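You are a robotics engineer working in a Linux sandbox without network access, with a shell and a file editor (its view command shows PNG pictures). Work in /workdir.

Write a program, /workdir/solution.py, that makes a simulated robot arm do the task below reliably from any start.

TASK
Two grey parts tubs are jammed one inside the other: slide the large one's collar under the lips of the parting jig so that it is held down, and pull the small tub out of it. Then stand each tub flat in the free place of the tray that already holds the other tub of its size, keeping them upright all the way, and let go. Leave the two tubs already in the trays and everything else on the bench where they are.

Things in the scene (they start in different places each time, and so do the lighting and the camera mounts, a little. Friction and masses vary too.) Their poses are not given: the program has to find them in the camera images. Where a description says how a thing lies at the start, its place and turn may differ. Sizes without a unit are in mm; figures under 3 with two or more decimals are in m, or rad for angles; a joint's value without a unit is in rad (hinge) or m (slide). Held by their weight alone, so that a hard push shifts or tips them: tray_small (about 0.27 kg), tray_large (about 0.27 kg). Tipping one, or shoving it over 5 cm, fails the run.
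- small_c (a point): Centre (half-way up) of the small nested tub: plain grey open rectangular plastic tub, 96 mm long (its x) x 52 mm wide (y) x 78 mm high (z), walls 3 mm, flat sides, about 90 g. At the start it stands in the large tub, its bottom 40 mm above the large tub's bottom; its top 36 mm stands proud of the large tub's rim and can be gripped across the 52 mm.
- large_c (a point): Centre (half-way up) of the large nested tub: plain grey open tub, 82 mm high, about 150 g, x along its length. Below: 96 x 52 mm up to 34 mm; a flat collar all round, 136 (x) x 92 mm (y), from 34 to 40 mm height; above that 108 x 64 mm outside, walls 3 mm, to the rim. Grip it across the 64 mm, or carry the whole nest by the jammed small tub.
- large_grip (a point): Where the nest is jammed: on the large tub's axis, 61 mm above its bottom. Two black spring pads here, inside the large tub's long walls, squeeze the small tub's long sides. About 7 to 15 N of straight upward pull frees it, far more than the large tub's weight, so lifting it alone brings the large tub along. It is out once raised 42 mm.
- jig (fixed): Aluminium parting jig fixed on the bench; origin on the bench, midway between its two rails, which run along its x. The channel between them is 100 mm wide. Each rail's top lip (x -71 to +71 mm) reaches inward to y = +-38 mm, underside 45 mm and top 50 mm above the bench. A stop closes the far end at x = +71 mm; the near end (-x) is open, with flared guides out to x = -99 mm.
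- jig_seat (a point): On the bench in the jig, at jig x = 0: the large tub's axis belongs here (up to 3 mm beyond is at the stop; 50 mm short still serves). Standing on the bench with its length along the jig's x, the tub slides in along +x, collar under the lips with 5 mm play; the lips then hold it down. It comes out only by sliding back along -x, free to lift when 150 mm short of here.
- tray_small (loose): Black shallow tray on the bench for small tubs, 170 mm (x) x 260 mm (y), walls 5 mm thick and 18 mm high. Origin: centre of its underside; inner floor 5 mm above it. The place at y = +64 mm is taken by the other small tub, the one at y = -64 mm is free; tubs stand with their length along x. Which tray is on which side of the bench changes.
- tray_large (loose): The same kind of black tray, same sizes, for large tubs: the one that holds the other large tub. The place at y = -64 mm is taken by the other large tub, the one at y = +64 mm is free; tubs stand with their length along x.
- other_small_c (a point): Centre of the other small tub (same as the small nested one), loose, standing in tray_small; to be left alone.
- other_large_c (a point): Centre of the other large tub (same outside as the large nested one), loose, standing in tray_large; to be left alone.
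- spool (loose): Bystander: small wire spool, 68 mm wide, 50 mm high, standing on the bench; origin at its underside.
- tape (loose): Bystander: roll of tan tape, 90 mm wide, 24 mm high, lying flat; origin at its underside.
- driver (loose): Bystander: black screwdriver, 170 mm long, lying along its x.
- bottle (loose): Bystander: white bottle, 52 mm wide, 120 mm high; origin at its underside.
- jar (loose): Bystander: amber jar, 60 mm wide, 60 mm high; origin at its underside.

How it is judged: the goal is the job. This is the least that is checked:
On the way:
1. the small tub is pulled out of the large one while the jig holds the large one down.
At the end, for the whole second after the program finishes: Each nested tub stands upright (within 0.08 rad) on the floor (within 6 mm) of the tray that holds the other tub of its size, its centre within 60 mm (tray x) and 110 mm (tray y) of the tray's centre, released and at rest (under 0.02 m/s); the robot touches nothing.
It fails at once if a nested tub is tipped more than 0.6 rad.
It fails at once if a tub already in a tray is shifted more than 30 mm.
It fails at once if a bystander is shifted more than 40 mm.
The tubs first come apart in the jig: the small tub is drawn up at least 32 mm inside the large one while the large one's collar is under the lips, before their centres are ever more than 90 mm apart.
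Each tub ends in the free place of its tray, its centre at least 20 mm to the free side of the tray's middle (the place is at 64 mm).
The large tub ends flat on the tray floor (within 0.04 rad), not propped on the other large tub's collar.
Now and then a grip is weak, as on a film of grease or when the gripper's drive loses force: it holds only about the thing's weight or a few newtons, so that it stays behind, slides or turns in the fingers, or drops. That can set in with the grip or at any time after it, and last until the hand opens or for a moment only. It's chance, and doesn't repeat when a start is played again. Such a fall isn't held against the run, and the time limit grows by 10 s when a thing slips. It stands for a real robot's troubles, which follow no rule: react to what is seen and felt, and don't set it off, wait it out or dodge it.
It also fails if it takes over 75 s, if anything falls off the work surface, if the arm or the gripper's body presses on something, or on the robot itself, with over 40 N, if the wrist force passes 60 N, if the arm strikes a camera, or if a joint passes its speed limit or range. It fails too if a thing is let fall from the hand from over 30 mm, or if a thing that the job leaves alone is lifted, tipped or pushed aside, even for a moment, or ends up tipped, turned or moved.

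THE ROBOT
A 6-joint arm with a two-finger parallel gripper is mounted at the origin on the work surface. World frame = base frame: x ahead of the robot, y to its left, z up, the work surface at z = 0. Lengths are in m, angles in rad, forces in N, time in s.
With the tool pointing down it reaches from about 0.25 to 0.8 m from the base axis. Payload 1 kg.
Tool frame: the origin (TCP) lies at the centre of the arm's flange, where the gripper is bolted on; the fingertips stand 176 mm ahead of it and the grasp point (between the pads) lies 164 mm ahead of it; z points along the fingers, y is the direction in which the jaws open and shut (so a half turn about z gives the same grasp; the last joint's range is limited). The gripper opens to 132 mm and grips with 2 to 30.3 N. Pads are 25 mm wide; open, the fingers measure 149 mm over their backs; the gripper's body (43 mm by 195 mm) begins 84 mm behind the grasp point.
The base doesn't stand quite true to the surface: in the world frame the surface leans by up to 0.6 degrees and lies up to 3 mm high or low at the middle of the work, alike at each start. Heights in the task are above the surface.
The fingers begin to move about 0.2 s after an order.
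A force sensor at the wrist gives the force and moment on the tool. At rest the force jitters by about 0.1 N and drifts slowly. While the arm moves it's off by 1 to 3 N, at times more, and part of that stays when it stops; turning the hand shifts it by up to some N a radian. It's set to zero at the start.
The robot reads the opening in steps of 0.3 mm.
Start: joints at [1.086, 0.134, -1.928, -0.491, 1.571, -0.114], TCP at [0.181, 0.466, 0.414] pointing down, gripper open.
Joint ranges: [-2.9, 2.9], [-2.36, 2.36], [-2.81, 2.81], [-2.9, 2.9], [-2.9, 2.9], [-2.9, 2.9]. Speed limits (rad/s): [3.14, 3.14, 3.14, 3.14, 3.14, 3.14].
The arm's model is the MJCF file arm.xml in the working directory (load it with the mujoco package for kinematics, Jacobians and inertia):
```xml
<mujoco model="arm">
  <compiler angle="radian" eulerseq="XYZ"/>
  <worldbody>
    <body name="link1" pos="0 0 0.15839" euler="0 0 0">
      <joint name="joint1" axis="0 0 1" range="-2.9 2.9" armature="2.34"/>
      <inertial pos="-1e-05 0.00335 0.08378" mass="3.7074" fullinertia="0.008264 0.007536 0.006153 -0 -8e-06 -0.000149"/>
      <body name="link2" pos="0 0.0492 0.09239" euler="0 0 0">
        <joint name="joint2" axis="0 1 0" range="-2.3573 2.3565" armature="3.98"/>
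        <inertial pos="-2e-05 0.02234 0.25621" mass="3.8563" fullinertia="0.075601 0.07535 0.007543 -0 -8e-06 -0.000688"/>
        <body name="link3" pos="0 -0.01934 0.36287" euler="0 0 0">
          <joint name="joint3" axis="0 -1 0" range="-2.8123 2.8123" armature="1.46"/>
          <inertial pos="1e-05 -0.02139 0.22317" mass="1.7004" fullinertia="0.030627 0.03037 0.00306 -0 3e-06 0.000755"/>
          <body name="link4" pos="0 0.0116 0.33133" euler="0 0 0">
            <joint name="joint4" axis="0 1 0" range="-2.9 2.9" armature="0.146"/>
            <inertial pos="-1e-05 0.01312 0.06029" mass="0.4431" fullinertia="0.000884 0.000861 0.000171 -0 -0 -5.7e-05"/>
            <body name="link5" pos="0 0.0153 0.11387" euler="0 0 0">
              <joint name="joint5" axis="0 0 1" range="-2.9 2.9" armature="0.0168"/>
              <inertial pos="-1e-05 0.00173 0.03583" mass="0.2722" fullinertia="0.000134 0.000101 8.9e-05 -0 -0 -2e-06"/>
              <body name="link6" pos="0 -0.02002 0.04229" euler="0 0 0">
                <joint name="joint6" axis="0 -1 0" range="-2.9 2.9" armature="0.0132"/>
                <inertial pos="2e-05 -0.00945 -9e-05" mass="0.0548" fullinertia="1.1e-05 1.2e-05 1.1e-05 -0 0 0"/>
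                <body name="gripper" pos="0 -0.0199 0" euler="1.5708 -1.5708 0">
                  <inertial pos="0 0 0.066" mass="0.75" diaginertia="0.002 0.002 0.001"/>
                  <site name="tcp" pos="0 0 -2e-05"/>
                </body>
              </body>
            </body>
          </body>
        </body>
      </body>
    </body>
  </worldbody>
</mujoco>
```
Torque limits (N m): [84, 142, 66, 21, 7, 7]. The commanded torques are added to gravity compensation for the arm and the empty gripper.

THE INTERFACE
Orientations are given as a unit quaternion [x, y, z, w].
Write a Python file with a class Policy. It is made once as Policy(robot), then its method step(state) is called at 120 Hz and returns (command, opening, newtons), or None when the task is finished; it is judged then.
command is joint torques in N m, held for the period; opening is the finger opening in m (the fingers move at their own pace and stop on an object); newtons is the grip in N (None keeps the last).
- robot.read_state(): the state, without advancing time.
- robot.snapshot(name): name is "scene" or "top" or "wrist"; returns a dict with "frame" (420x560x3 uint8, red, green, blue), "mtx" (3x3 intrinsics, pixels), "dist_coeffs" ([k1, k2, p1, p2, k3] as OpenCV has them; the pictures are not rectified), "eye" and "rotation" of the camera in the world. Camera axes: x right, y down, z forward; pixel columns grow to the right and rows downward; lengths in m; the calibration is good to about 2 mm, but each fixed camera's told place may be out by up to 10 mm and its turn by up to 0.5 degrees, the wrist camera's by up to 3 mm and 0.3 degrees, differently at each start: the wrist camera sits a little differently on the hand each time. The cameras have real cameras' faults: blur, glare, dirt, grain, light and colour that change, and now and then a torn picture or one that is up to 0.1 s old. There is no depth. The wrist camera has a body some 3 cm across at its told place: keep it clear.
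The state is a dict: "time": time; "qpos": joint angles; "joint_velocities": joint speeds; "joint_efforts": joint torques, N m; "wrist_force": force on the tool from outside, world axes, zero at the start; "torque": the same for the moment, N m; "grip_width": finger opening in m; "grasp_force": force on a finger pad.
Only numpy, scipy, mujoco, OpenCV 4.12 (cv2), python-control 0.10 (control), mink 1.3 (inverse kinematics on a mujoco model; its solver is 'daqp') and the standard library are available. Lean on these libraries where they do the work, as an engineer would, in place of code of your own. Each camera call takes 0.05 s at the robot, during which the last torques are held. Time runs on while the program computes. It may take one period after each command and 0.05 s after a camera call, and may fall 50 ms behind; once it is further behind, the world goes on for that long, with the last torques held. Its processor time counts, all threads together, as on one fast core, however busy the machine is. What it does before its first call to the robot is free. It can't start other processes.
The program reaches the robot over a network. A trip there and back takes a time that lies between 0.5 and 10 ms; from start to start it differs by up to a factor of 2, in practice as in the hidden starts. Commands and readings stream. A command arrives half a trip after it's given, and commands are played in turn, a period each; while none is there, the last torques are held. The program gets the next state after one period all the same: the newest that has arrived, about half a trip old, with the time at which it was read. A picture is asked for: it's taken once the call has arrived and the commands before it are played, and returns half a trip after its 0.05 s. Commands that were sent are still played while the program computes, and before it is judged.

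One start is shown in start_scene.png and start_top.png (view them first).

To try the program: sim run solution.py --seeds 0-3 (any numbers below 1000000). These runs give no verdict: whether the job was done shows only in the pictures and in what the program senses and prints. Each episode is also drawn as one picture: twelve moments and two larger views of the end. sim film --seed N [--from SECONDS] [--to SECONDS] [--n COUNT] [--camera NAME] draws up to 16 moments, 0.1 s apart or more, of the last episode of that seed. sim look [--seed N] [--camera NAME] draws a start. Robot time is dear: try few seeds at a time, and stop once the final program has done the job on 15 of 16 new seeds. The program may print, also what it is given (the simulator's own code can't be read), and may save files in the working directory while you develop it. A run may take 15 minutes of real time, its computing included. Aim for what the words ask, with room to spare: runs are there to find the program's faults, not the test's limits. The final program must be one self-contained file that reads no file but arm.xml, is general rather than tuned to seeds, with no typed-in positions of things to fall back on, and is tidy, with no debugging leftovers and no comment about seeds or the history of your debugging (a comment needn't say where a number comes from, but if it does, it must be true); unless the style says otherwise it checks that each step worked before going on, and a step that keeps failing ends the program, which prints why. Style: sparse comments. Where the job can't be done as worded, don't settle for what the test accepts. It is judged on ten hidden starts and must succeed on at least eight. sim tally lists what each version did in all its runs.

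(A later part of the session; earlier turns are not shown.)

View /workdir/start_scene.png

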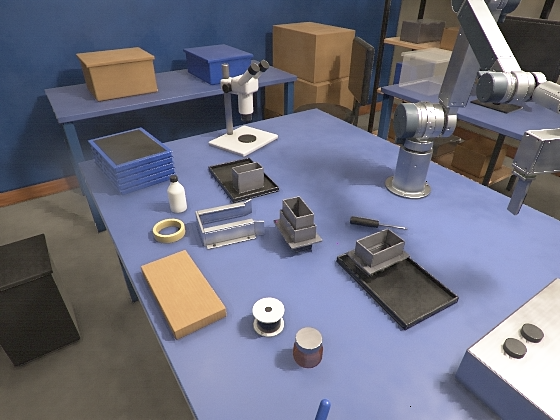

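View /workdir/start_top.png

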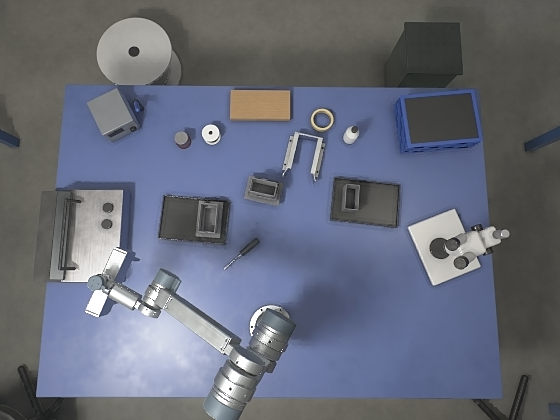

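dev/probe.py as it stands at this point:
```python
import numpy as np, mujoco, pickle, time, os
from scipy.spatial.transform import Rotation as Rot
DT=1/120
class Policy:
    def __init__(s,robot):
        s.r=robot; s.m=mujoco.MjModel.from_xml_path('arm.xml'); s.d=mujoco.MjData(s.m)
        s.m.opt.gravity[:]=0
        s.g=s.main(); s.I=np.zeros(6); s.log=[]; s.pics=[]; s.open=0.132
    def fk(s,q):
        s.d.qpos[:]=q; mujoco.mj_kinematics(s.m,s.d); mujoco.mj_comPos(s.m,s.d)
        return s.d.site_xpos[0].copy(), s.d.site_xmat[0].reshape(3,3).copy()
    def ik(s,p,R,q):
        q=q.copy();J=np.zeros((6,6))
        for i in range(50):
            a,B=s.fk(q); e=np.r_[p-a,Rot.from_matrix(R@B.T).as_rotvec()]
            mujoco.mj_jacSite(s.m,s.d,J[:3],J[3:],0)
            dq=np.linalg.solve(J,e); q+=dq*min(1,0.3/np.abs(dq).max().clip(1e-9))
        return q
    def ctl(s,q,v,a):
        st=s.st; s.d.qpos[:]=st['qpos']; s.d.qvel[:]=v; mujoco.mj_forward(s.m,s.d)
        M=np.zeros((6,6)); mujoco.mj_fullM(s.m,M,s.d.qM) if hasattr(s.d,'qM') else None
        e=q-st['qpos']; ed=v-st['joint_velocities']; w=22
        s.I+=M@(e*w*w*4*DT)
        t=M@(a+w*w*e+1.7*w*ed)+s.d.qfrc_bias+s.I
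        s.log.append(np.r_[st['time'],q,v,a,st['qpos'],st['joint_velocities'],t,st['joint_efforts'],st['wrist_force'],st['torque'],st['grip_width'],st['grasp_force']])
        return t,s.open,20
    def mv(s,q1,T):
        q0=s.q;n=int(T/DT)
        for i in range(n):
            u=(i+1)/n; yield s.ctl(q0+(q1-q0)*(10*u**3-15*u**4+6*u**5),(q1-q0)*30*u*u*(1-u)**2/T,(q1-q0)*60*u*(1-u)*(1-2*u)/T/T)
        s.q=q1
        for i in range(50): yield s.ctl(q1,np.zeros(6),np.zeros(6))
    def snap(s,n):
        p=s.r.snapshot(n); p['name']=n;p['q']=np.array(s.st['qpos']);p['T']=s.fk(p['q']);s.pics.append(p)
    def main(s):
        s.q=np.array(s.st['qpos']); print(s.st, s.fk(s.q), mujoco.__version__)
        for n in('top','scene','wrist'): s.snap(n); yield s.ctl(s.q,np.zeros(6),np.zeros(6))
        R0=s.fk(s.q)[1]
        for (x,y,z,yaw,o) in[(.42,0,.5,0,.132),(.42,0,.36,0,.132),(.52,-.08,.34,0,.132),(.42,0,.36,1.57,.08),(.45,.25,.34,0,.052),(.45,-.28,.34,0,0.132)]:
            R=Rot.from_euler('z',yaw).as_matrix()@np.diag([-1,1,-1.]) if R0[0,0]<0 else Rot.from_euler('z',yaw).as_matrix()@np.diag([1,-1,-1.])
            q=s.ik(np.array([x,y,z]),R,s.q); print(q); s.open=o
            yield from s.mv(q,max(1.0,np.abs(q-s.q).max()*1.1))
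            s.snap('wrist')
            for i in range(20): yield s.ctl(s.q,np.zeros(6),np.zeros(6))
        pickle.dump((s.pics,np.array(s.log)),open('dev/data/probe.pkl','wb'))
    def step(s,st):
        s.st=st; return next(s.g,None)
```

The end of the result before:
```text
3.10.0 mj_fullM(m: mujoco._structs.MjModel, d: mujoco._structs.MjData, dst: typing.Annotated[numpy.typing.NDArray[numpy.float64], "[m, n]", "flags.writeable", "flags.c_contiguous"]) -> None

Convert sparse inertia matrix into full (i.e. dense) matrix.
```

```bash
cd /workdir; sed -i "s/mujoco.mj_fullM(s.m,M,s.d.qM) if.*/mujoco.mj_fullM(s.m,s.d,M)/" dev/probe.py; time sim run dev/probe.py --seeds 1; python -c "
import pickle,cv2,numpy as np
np.set_printoptions(precision=4,suppress=True,linewidth=150)
P,L=pickle.load(open('dev/data/probe.pkl','rb'))
for p in P:
  print(p['name'],p['mtx'].ravel(),p['dist_coeffs'],p['eye'],np.array(p['rotation']).ravel())
  if p['name']=='wrist':
    a,B=p['T'];print('   ',B.T@(p['eye']-a))
im=[p['frame'][:,:,::-1] for p in P[3:]]
cv2.imwrite('m.png',np.vstack([np.hstack(im[0:3]),np.hstack(im[3:6])]))
"
```

View /workdir/m.png

```text
seed 1: ran (13.67 s)
  peaks (forces smoothed over 0.04 s; joint_speed as a share of its limit): {'wrist_N': 1.98, 'joint_speed': 0.58}
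  printed:
    {'time': 0.0, 'qpos': array([ 1.08619461,  0.13447861, -1.92932892, -0.49061237,  1.57079753,
           -0.1137987 ]), 'joint_velocities': array([-0.00051956,  0.00054205, -0.00239024, -0.00012774,  0.00299571,
            0.00231283]), 'joint_efforts': array([  0.14227623, -12.23727368,   9.59069563,  -1.97075841,
             0.03839029,   0.03279479]), 'wrist_force': array([0., 0., 0.]), 'torque': array([0.00588953, 0.00392613, 0.00221924]), 'grasp_force': 0.0, 'grip_width': 0.131859} (array([0.18111358, 0.46585281, 0.41328722]), array([[ 3.62366078e-01,  9.32035175e-01, -1.12199599e-03],
           [ 9.32032803e-01, -3.62367709e-01, -2.12074574e-03],
           [-2.38318475e-03, -2.77250752e-04, -9.99997122e-01]])) 3.10.0
    [-0.13555729 -0.17810537 -1.9556344  -0.2067332   1.57079269 -0.13556096]
    [-0.13555729  0.01866522 -2.25307153 -0.70094092  1.57079269 -0.13556096]
    [-0.26074401  0.32208336 -1.95521029 -0.70649826  1.57079278 -0.26074769]
    [-0.13555769  0.01866594 -2.25307273 -0.70094598  1.57079682 -1.70556136]
    [ 0.39661375  0.29622086 -1.99245612 -0.71787923  1.57079294  0.39661008]
    [-0.66389922  0.33090562 -1.94232188 -0.70243343  1.57079343 -0.66390289]
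seed 1 drawn, picture: /workdir/pics/film_1_1.png
1 run
top [429.485    0.     276.805    0.     429.485  189.9875   0.       0.       1.    ] [0. 0. 0. 0. 0.] [ 0.1931 -0.0053  1.6626] [-0.6965  0.7105 -0.0707  0.0715]
scene [378.0992   0.     283.5717   0.     377.6208 209.7508   0.       0.       1.    ] [-0.0562  0.0644  0.0006  0.0008 -0.0208] [1.0007 0.6858 0.6696] [ 0.27    0.8489 -0.4335 -0.1363]
wrist [369.3667   0.     276.9333   0.     369.3667 209.6167   0.       0.       1.    ] [0.043 0.    0.    0.    0.   ] [0.191  0.5345 0.3924] [ 0.9754 -0.1824 -0.0229  0.1219]
    [ 0.0676 -0.0156  0.0208]
wrist [369.3667   0.     276.9333   0.     369.3667 209.6167   0.       0.       1.    ] [0.043 0.    0.    0.    0.   ] [0.4875 0.0149 0.4792] [ 0.7019 -0.7016 -0.087   0.087 ]
    [ 0.0676 -0.0156  0.0208]
wrist [369.3667   0.     276.9333   0.     369.3667 209.6167   0.       0.       1.    ] [0.043 0.    0.    0.    0.   ] [0.4875 0.0157 0.3393] [ 0.7025 -0.7011 -0.0864  0.0867]
    [ 0.0676 -0.0156  0.0208]
wrist [369.3667   0.     276.9333   0.     369.3667 209.6167   0.       0.       1.    ] [0.043 0.    0.    0.    0.   ] [ 0.5877 -0.0643  0.3192] [ 0.7034 -0.7001 -0.0867  0.0871]
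    [ 0.0676 -0.0156  0.0208]
wrist [369.3667   0.     276.9333   0.     369.3667 209.6167   0.       0.       1.    ] [0.043 0.    0.    0.    0.   ] [0.4029 0.0673 0.3392] [0.9924 0.0106 0.0013 0.1228]
    [ 0.0676 -0.0156  0.0208]
wrist [369.3667   0.     276.9333   0.     369.3667 209.6167   0.       0.       1.    ] [0.043 0.    0.    0.    0.   ] [0.5178 0.2649 0.3192] [-0.6975  0.7059  0.0874 -0.0864]
    [ 0.0676 -0.0156  0.0208]
wrist [369.3667   0.     276.9333   0.     369.3667 209.6167   0.       0.       1.    ] [0.043 0.    0.    0.    0.   ] [ 0.5166 -0.2635  0.3193] [ 0.711  -0.6923 -0.0856  0.088 ]
    [ 0.0676 -0.0156  0.0208]

real	0m11.083s
user	0m0.021s
sys	0m0.007s
```

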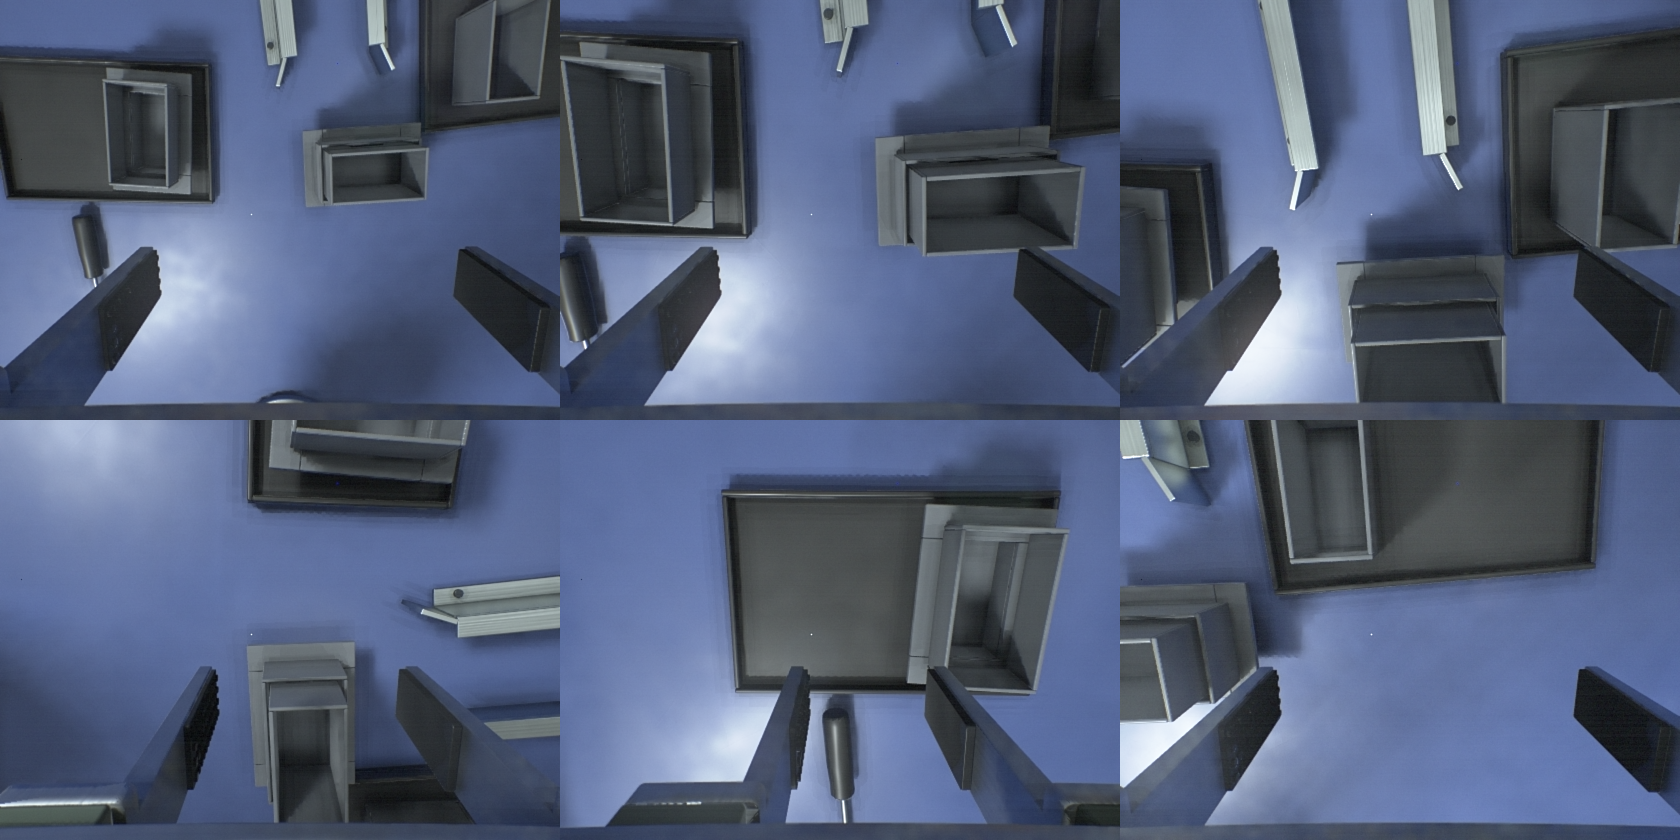

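```bash
cd /workdir; cat > dev/pl.py <<'E'
import pickle,numpy as np,matplotlib.pyplot as plt
P,L=pickle.load(open('dev/data/probe.pkl','rb'))
t=L[:,0];f,a=plt.subplots(6,3,figsize=(20,13))
for j in range(6):
    a[j,0].plot(t,(L[:,1+j]-L[:,19+j])*1000);a[j,0].grid()
    a[j,1].plot(t,L[:,7+j],t,L[:,25+j])
    a[j,2].plot(t,L[:,31+j])
plt.tight_layout();plt.savefig('m.png',dpi=85)
print(np.diff(t)[:12]); print(L[::60,43:51].round(2))
E
python dev/pl.py
```

View /workdir/m.png

```text
[0.0583 0.0584 0.0583 0.0083 0.0084 0.0083 0.0083 0.0084 0.0083 0.0083
 0.0084 0.0083]
[[ 0.    0.    0.    0.01  0.    0.    0.13  0.  ]
 [-1.54  0.61 -2.62  0.1   0.01  0.01  0.13  0.  ]
 [-7.6  -3.08 -2.04 -0.1   0.   -0.03  0.13  0.  ]
 [-6.5   0.01  0.05  0.    0.04 -0.03  0.13  0.  ]
 [-6.1   0.04  0.12  0.    0.02 -0.04  0.13  0.  ]
 [-6.14 -1.43  0.94  0.    0.02 -0.03  0.13  0.  ]
 [-6.41 -0.01  0.17 -0.    0.04 -0.03  0.13  0.  ]
 [-6.51 -0.26  0.04  0.    0.04 -0.03  0.13  0.  ]
 [-6.38 -1.36  0.2   0.01  0.03 -0.03  0.13  0.  ]
 [-6.19 -0.37 -0.   -0.01  0.02 -0.04  0.13  0.  ]
 [-6.57 -0.06  0.13  0.    0.03 -0.03  0.13  0.  ]
 [-6.14 -1.05 -0.42 -0.01  0.03 -0.03  0.1   0.  ]
 [-0.95 -0.67 -0.74 -0.01  0.01  0.01  0.08  0.  ]
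 [ 1.26  2.1  -0.87  0.02 -0.   -0.02  0.08  0.  ]
 [ 1.67  1.75  0.24  0.   -0.01 -0.02  0.08  0.  ]
 [ 1.39  1.68 -0.14  0.   -0.02 -0.02  0.08  0.  ]
 [-0.37  0.24 -0.29 -0.02 -0.    0.    0.05  0.  ]
 [-2.56 -2.62  0.73  0.01 -0.   -0.    0.05  0.  ]
 [-6.04 -1.38  0.12  0.01  0.03 -0.03  0.05  0.  ]
 [-6.69 -0.18  0.17  0.01  0.03 -0.04  0.05  0.  ]
 [-6.78 -0.21  0.02 -0.    0.03 -0.04  0.05  0.  ]
 [-6.1   3.    1.69  0.14  0.05 -0.04  0.07  0.  ]
 [-5.27 -1.5  -3.05 -0.13  0.05 -0.03  0.13  0.  ]
 [-6.37 -0.26  0.04 -0.01  0.04 -0.03  0.13  0.  ]]
```

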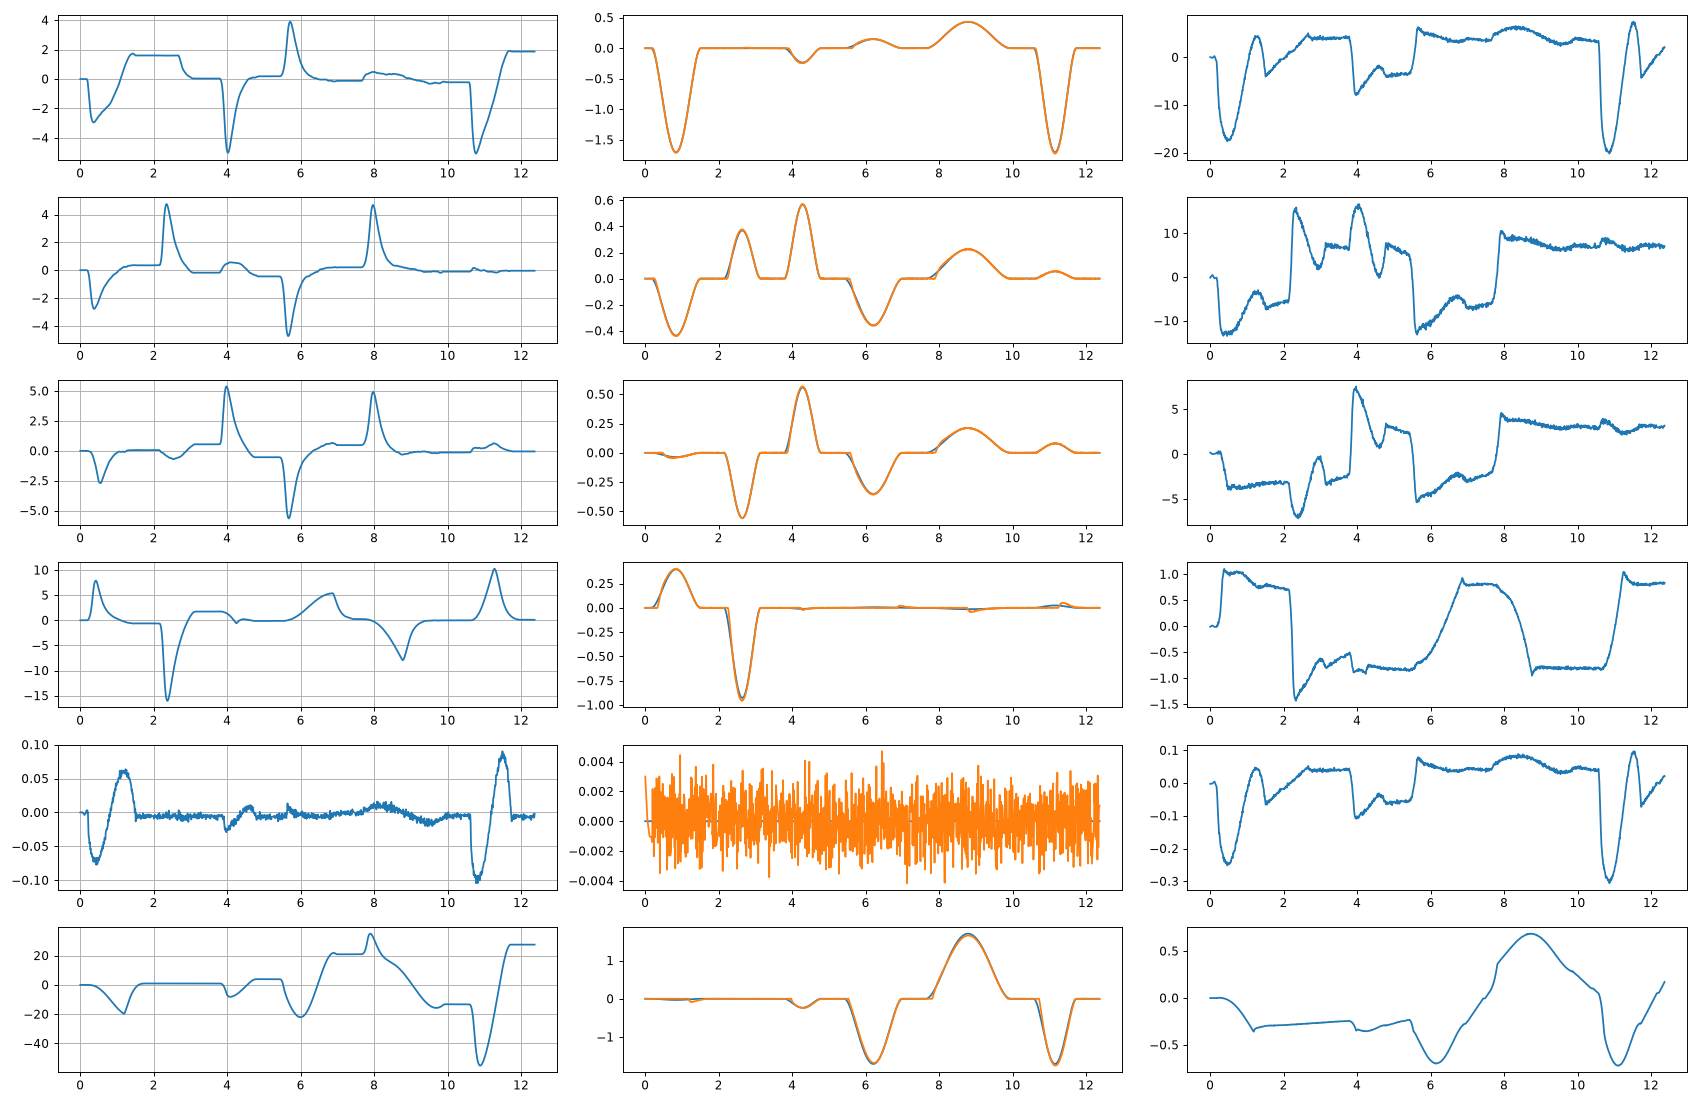

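```bash
cd /workdir; cat > dev/fr.py <<'E'
import pickle,numpy as np,mujoco
from scipy.signal import savgol_filter as sg
P,L=pickle.load(open('dev/data/probe.pkl','rb'))
m=mujoco.MjModel.from_xml_path('arm.xml');m.opt.gravity[:]=0;d=mujoco.MjData(m)
v=L[:,25:31];a=sg(v,15,2,deriv=1,delta=1/120,axis=0);T=[]
for q,vv,aa in zip(L[:,19:25],v,a):
    d.qpos[:]=q;d.qvel[:]=vv;d.qacc[:]=aa;mujoco.mj_inverse(m,d);T.append(d.qfrc_inverse.copy())
T=np.array(T);tau=np.roll(L[:,31:37],2,0)
for j in range(6):
    k=abs(v[:,j])>.03
    if k.sum()<10: continue
    A=np.c_[np.sign(v[k,j]),v[k,j],np.ones(k.sum()),T[k,j]];x=np.linalg.lstsq(A,tau[k,j],rcond=None)[0];print(j,x.round(3),(A@x-tau[k,j]).std())
E
python dev/fr.py; mkdir -p dev/top; for s in $(seq 1 60); do f=$(sim look --seed $s --camera top | sed 's/picture: //'); mv $f dev/top/$s.png; done
python -c "
import cv2,numpy as np
for k in range(2):
  im=[cv2.resize(cv2.imread(f'dev/top/{i}.png')[100:290,130:430],None,fx=1.3,fy=1.3) for i in range(1+30*k,31+30*k)]
  cv2.imwrite(f'm{k}.png',np.vstack([np.hstack(im[i:i+5]) for i in range(0,30,5)]))
"
```

View /workdir/m0.png

View /workdir/m1.png

```text
0 [3.829 3.494 0.083 0.989] 0.25400898805648303
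1 [7.114 5.043 0.03  0.996] 0.3210966023346684
2 [ 3.162e+00  2.168e+00 -3.000e-03  1.004e+00] 0.1262487416813877
3 [ 0.805  0.31  -0.003  0.984] 0.01840831094958429
5 [ 0.294  0.237 -0.002  0.91 ] 0.0036359520217892362
```

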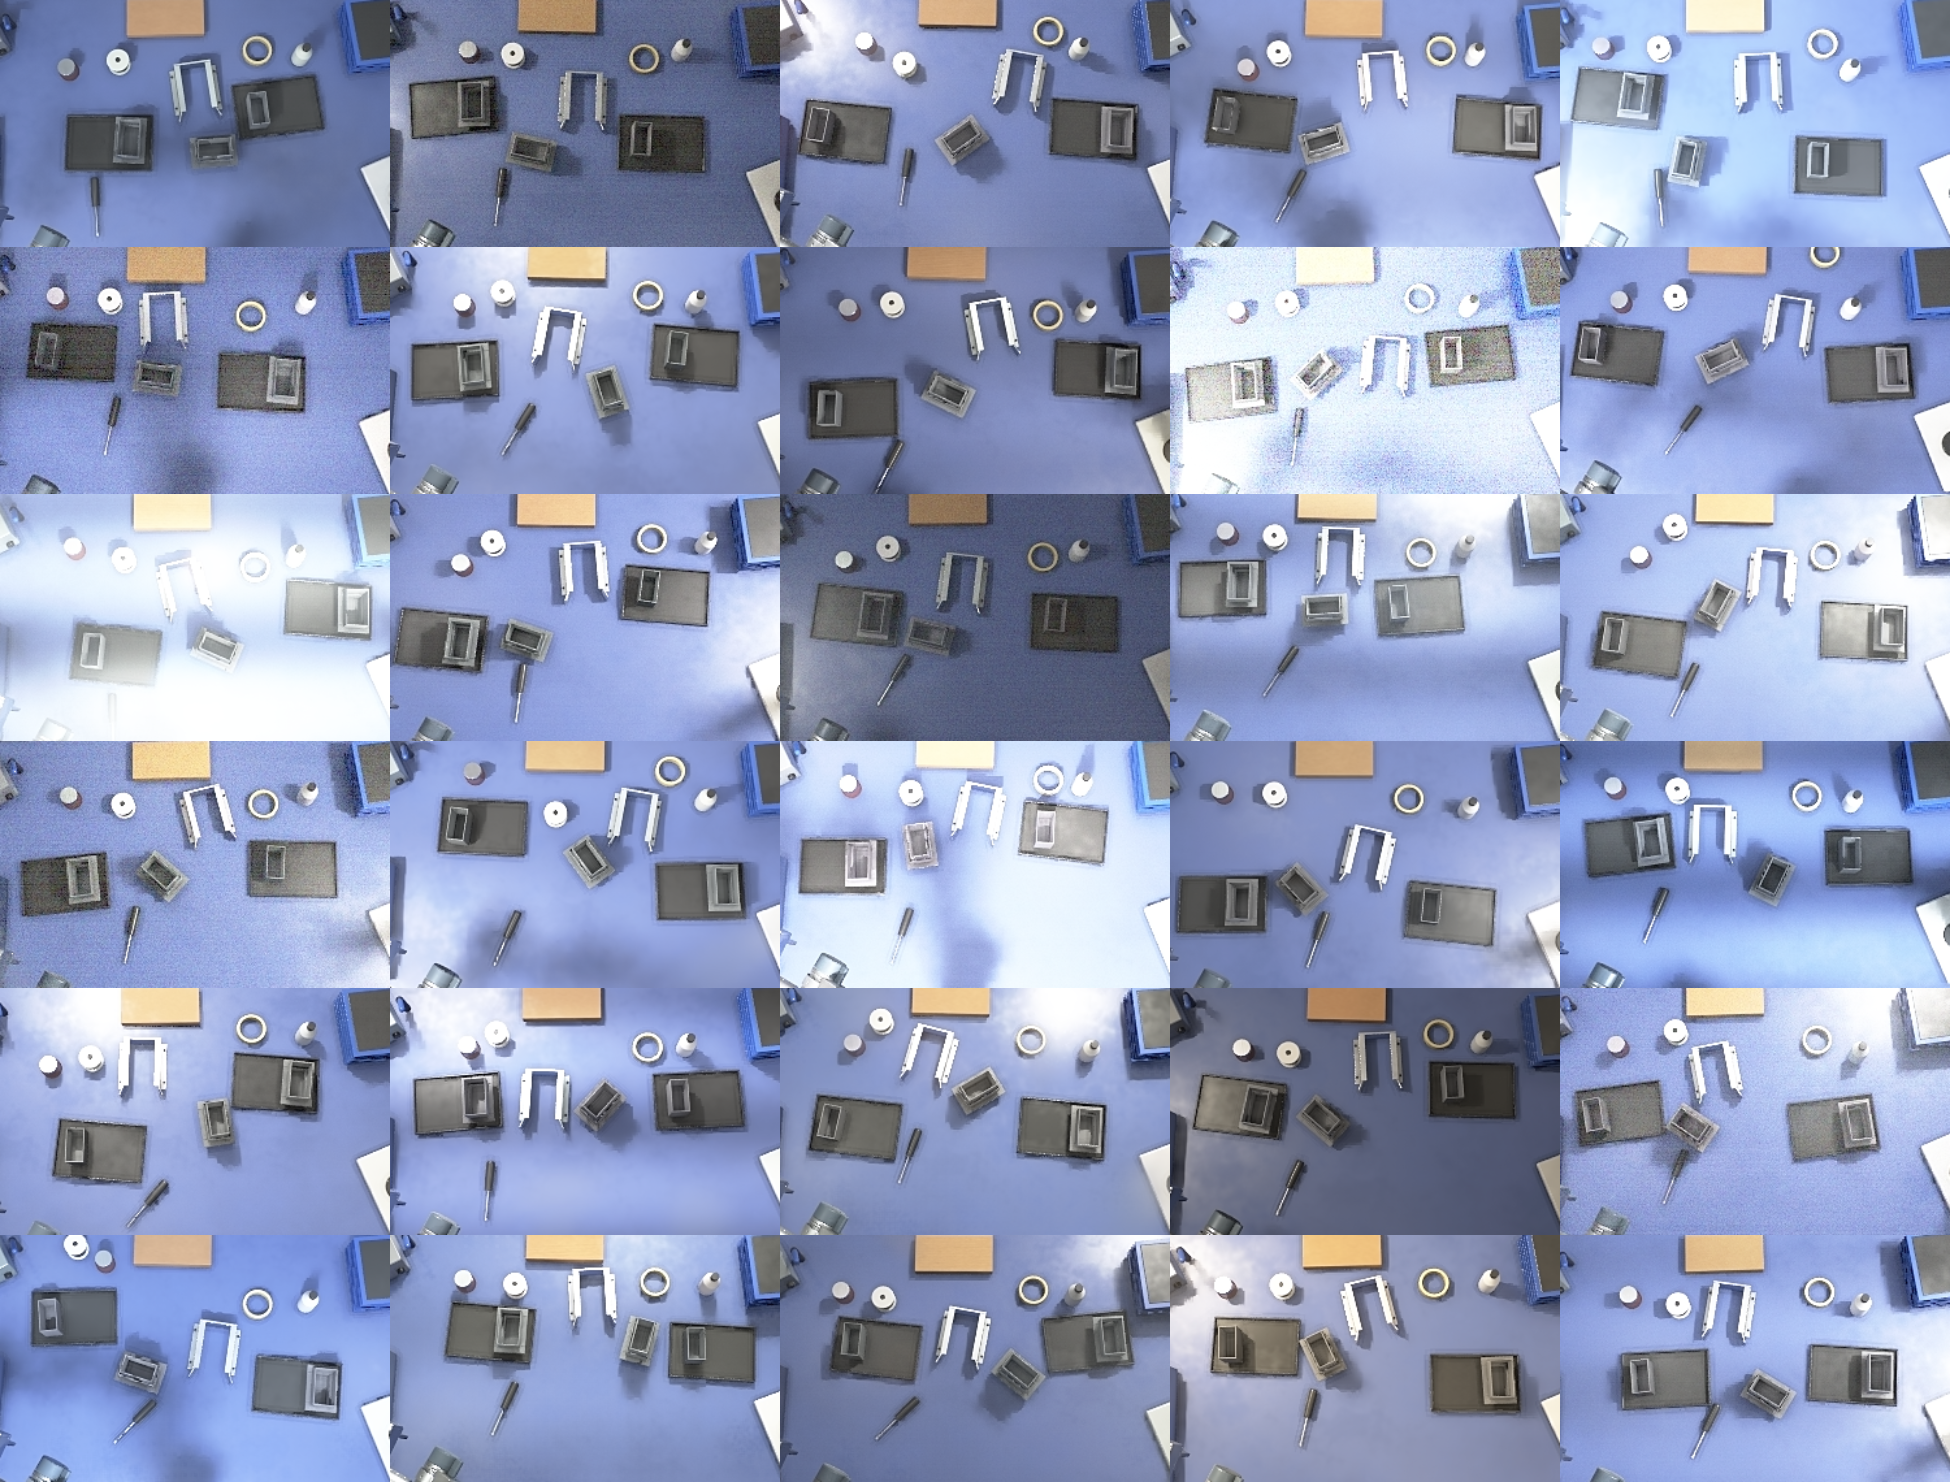

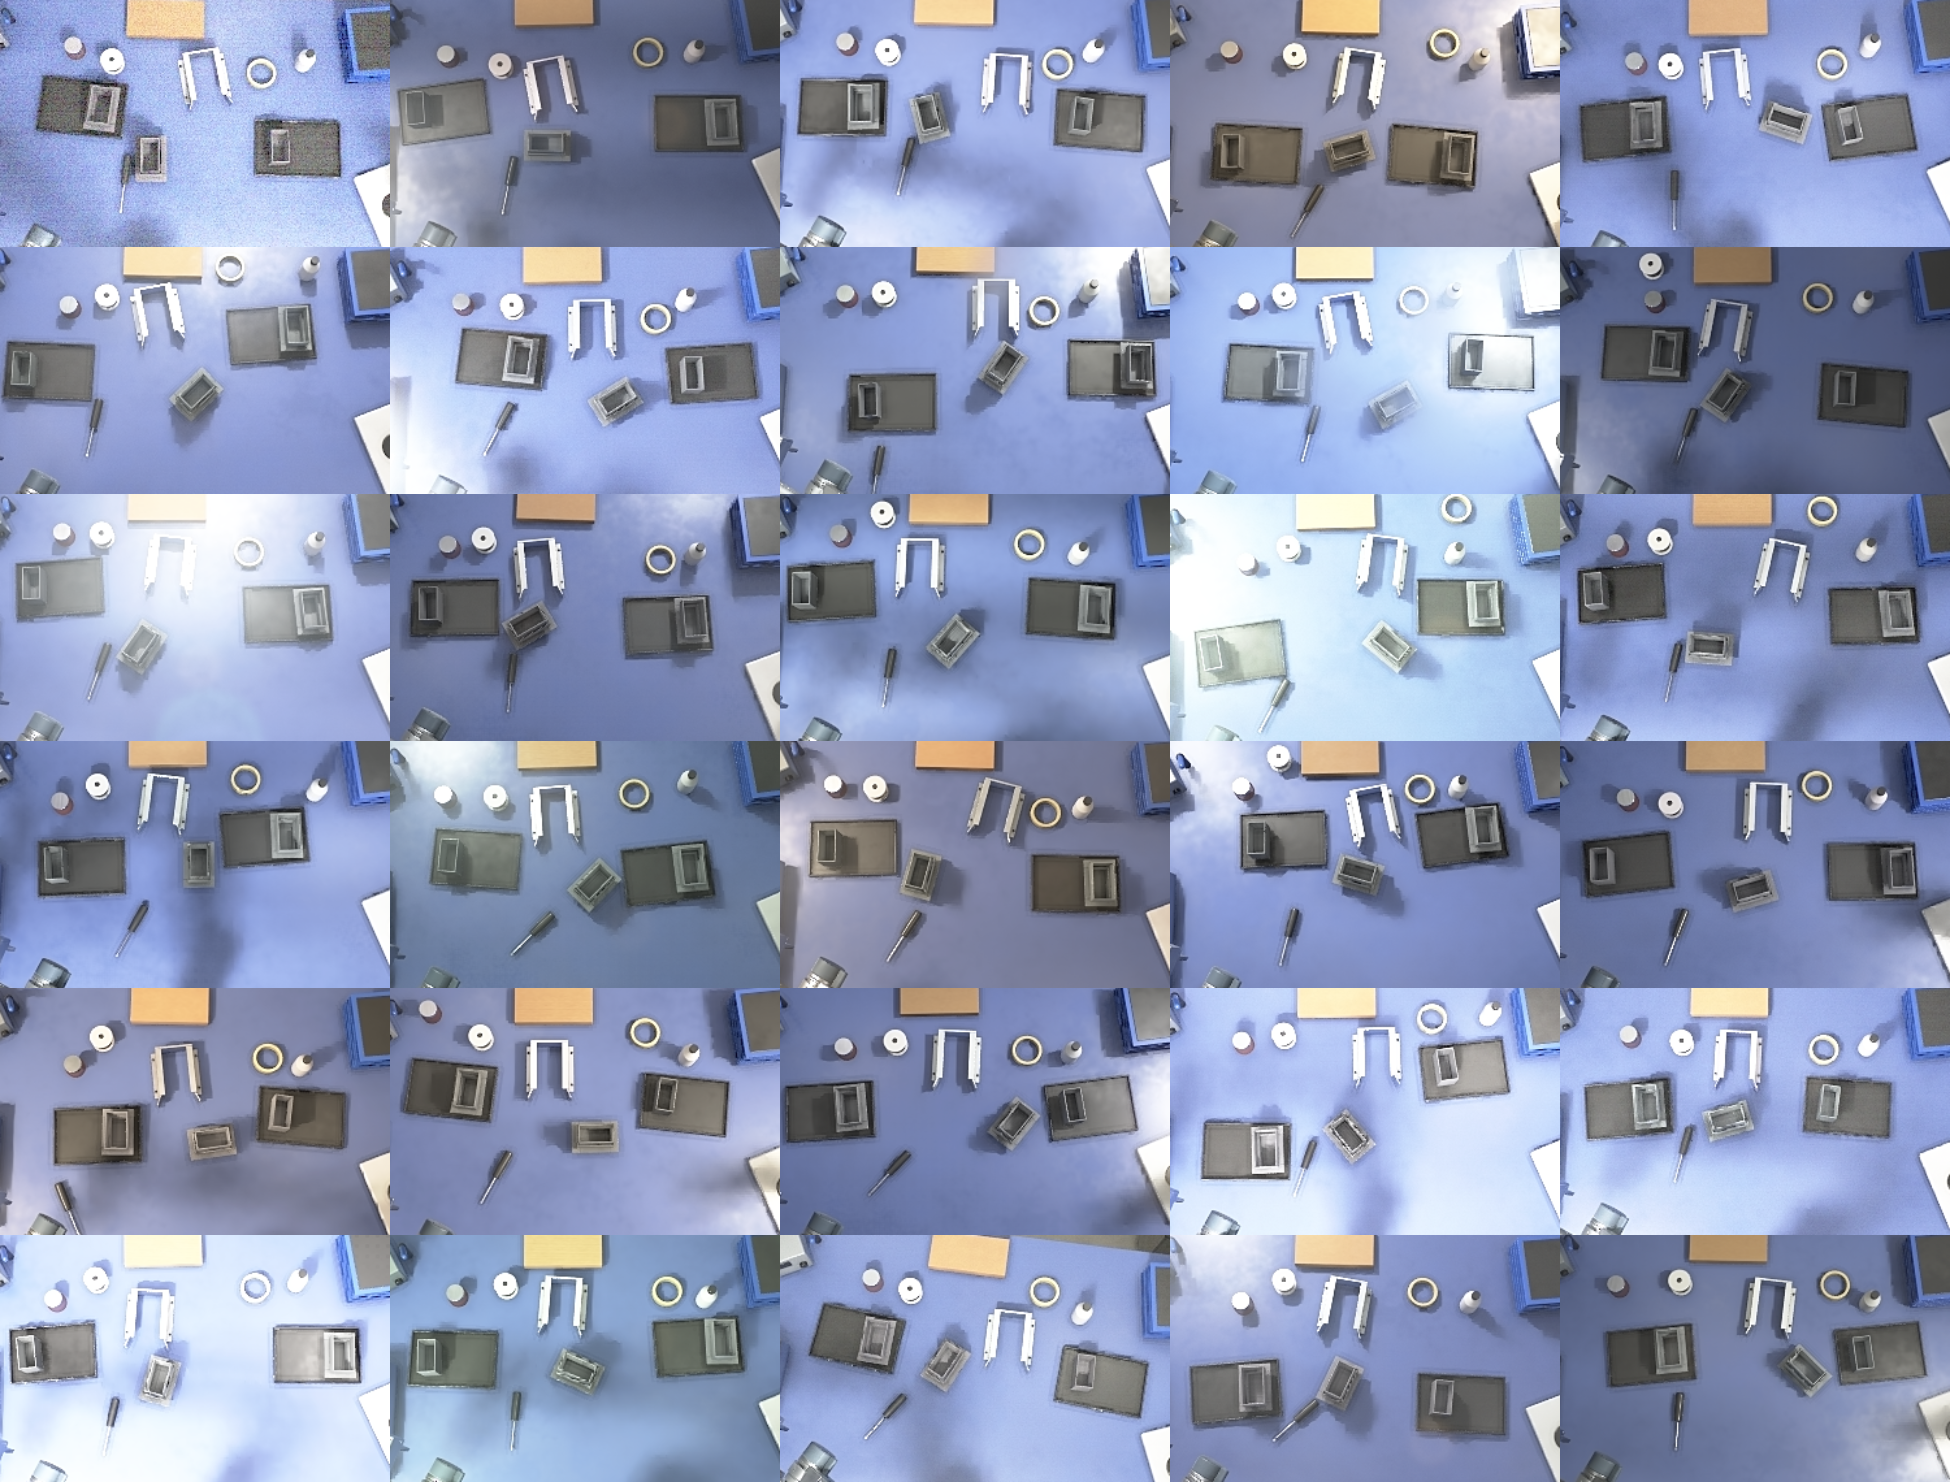

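```bash
cd /workdir; python - <<'E'
s=open('dev/probe.py').read()
s=s.replace("""w=22
        s.I+=M@(e*w*w*4*DT)
        t=M@(a+w*w*e+1.7*w*ed)+s.d.qfrc_bias+s.I""","""w=28
        M2=M+np.diag([0,0,0,.08,.02,.015])
        s.I+=M2@(e*w*w*4*DT)
        t=M@a+M2@(w*w*e+1.5*w*ed)+s.d.qfrc_bias+s.I+np.array([3.8,7.1,3.15,.8,.3,.29])*.9*np.tanh((v+.02*a+8*e)/.012)+np.array([3.5,5,2.2,.3,.24,.24])*v""")
s=s.replace("[(.42,0,.5,0,.132),(.42,0,.36,0,.132),(.52,-.08,.34,0,.132),(.42,0,.36,1.57,.08),(.45,.25,.34,0,.052),(.45,-.28,.34,0,0.132)]","[(.57,-.02,.34,0,.132),(.5,-.02,.3,0,.132),(.57,-.1,.34,1.57,.132),(.62,-.06,.34,-1.57,.132),(.41,-.05,.36,-1.5,.132),(.41,-.11,.36,1.57,0.132)]").replace('probe.pkl','probe2.pkl').replace("print(s.st, s.fk(s.q), mujoco.__version__)","").replace("; print(q)","").replace("in('top','scene','wrist')","in('top','top','wrist')")
open('dev/probe2.py','w').write(s)
E
sim run dev/probe2.py --seeds 1; sed -i "s/probe.pkl/probe2.pkl/;s/^print.*//" dev/pl.py; python dev/pl.py;  python -c "
import pickle,cv2,numpy as np
P,L=pickle.load(open('dev/data/probe2.pkl','rb'))
im=[cv2.resize(p['frame'][:,:,::-1],None,fx=1.2,fy=1.2) for p in P[3:]]
cv2.imwrite('m0.png',np.vstack([np.hstack(im[0:3]),np.hstack(im[3:6])]))
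"
```

View /workdir/m.png

View /workdir/m0.png

```text
seed 1: ran (17.54 s)
  peaks (forces smoothed over 0.04 s; joint_speed as a share of its limit): {'wrist_N': 1.82, 'joint_speed': 0.54}
seed 1 drawn, picture: /workdir/pics/film_2_1.png
1 run
```

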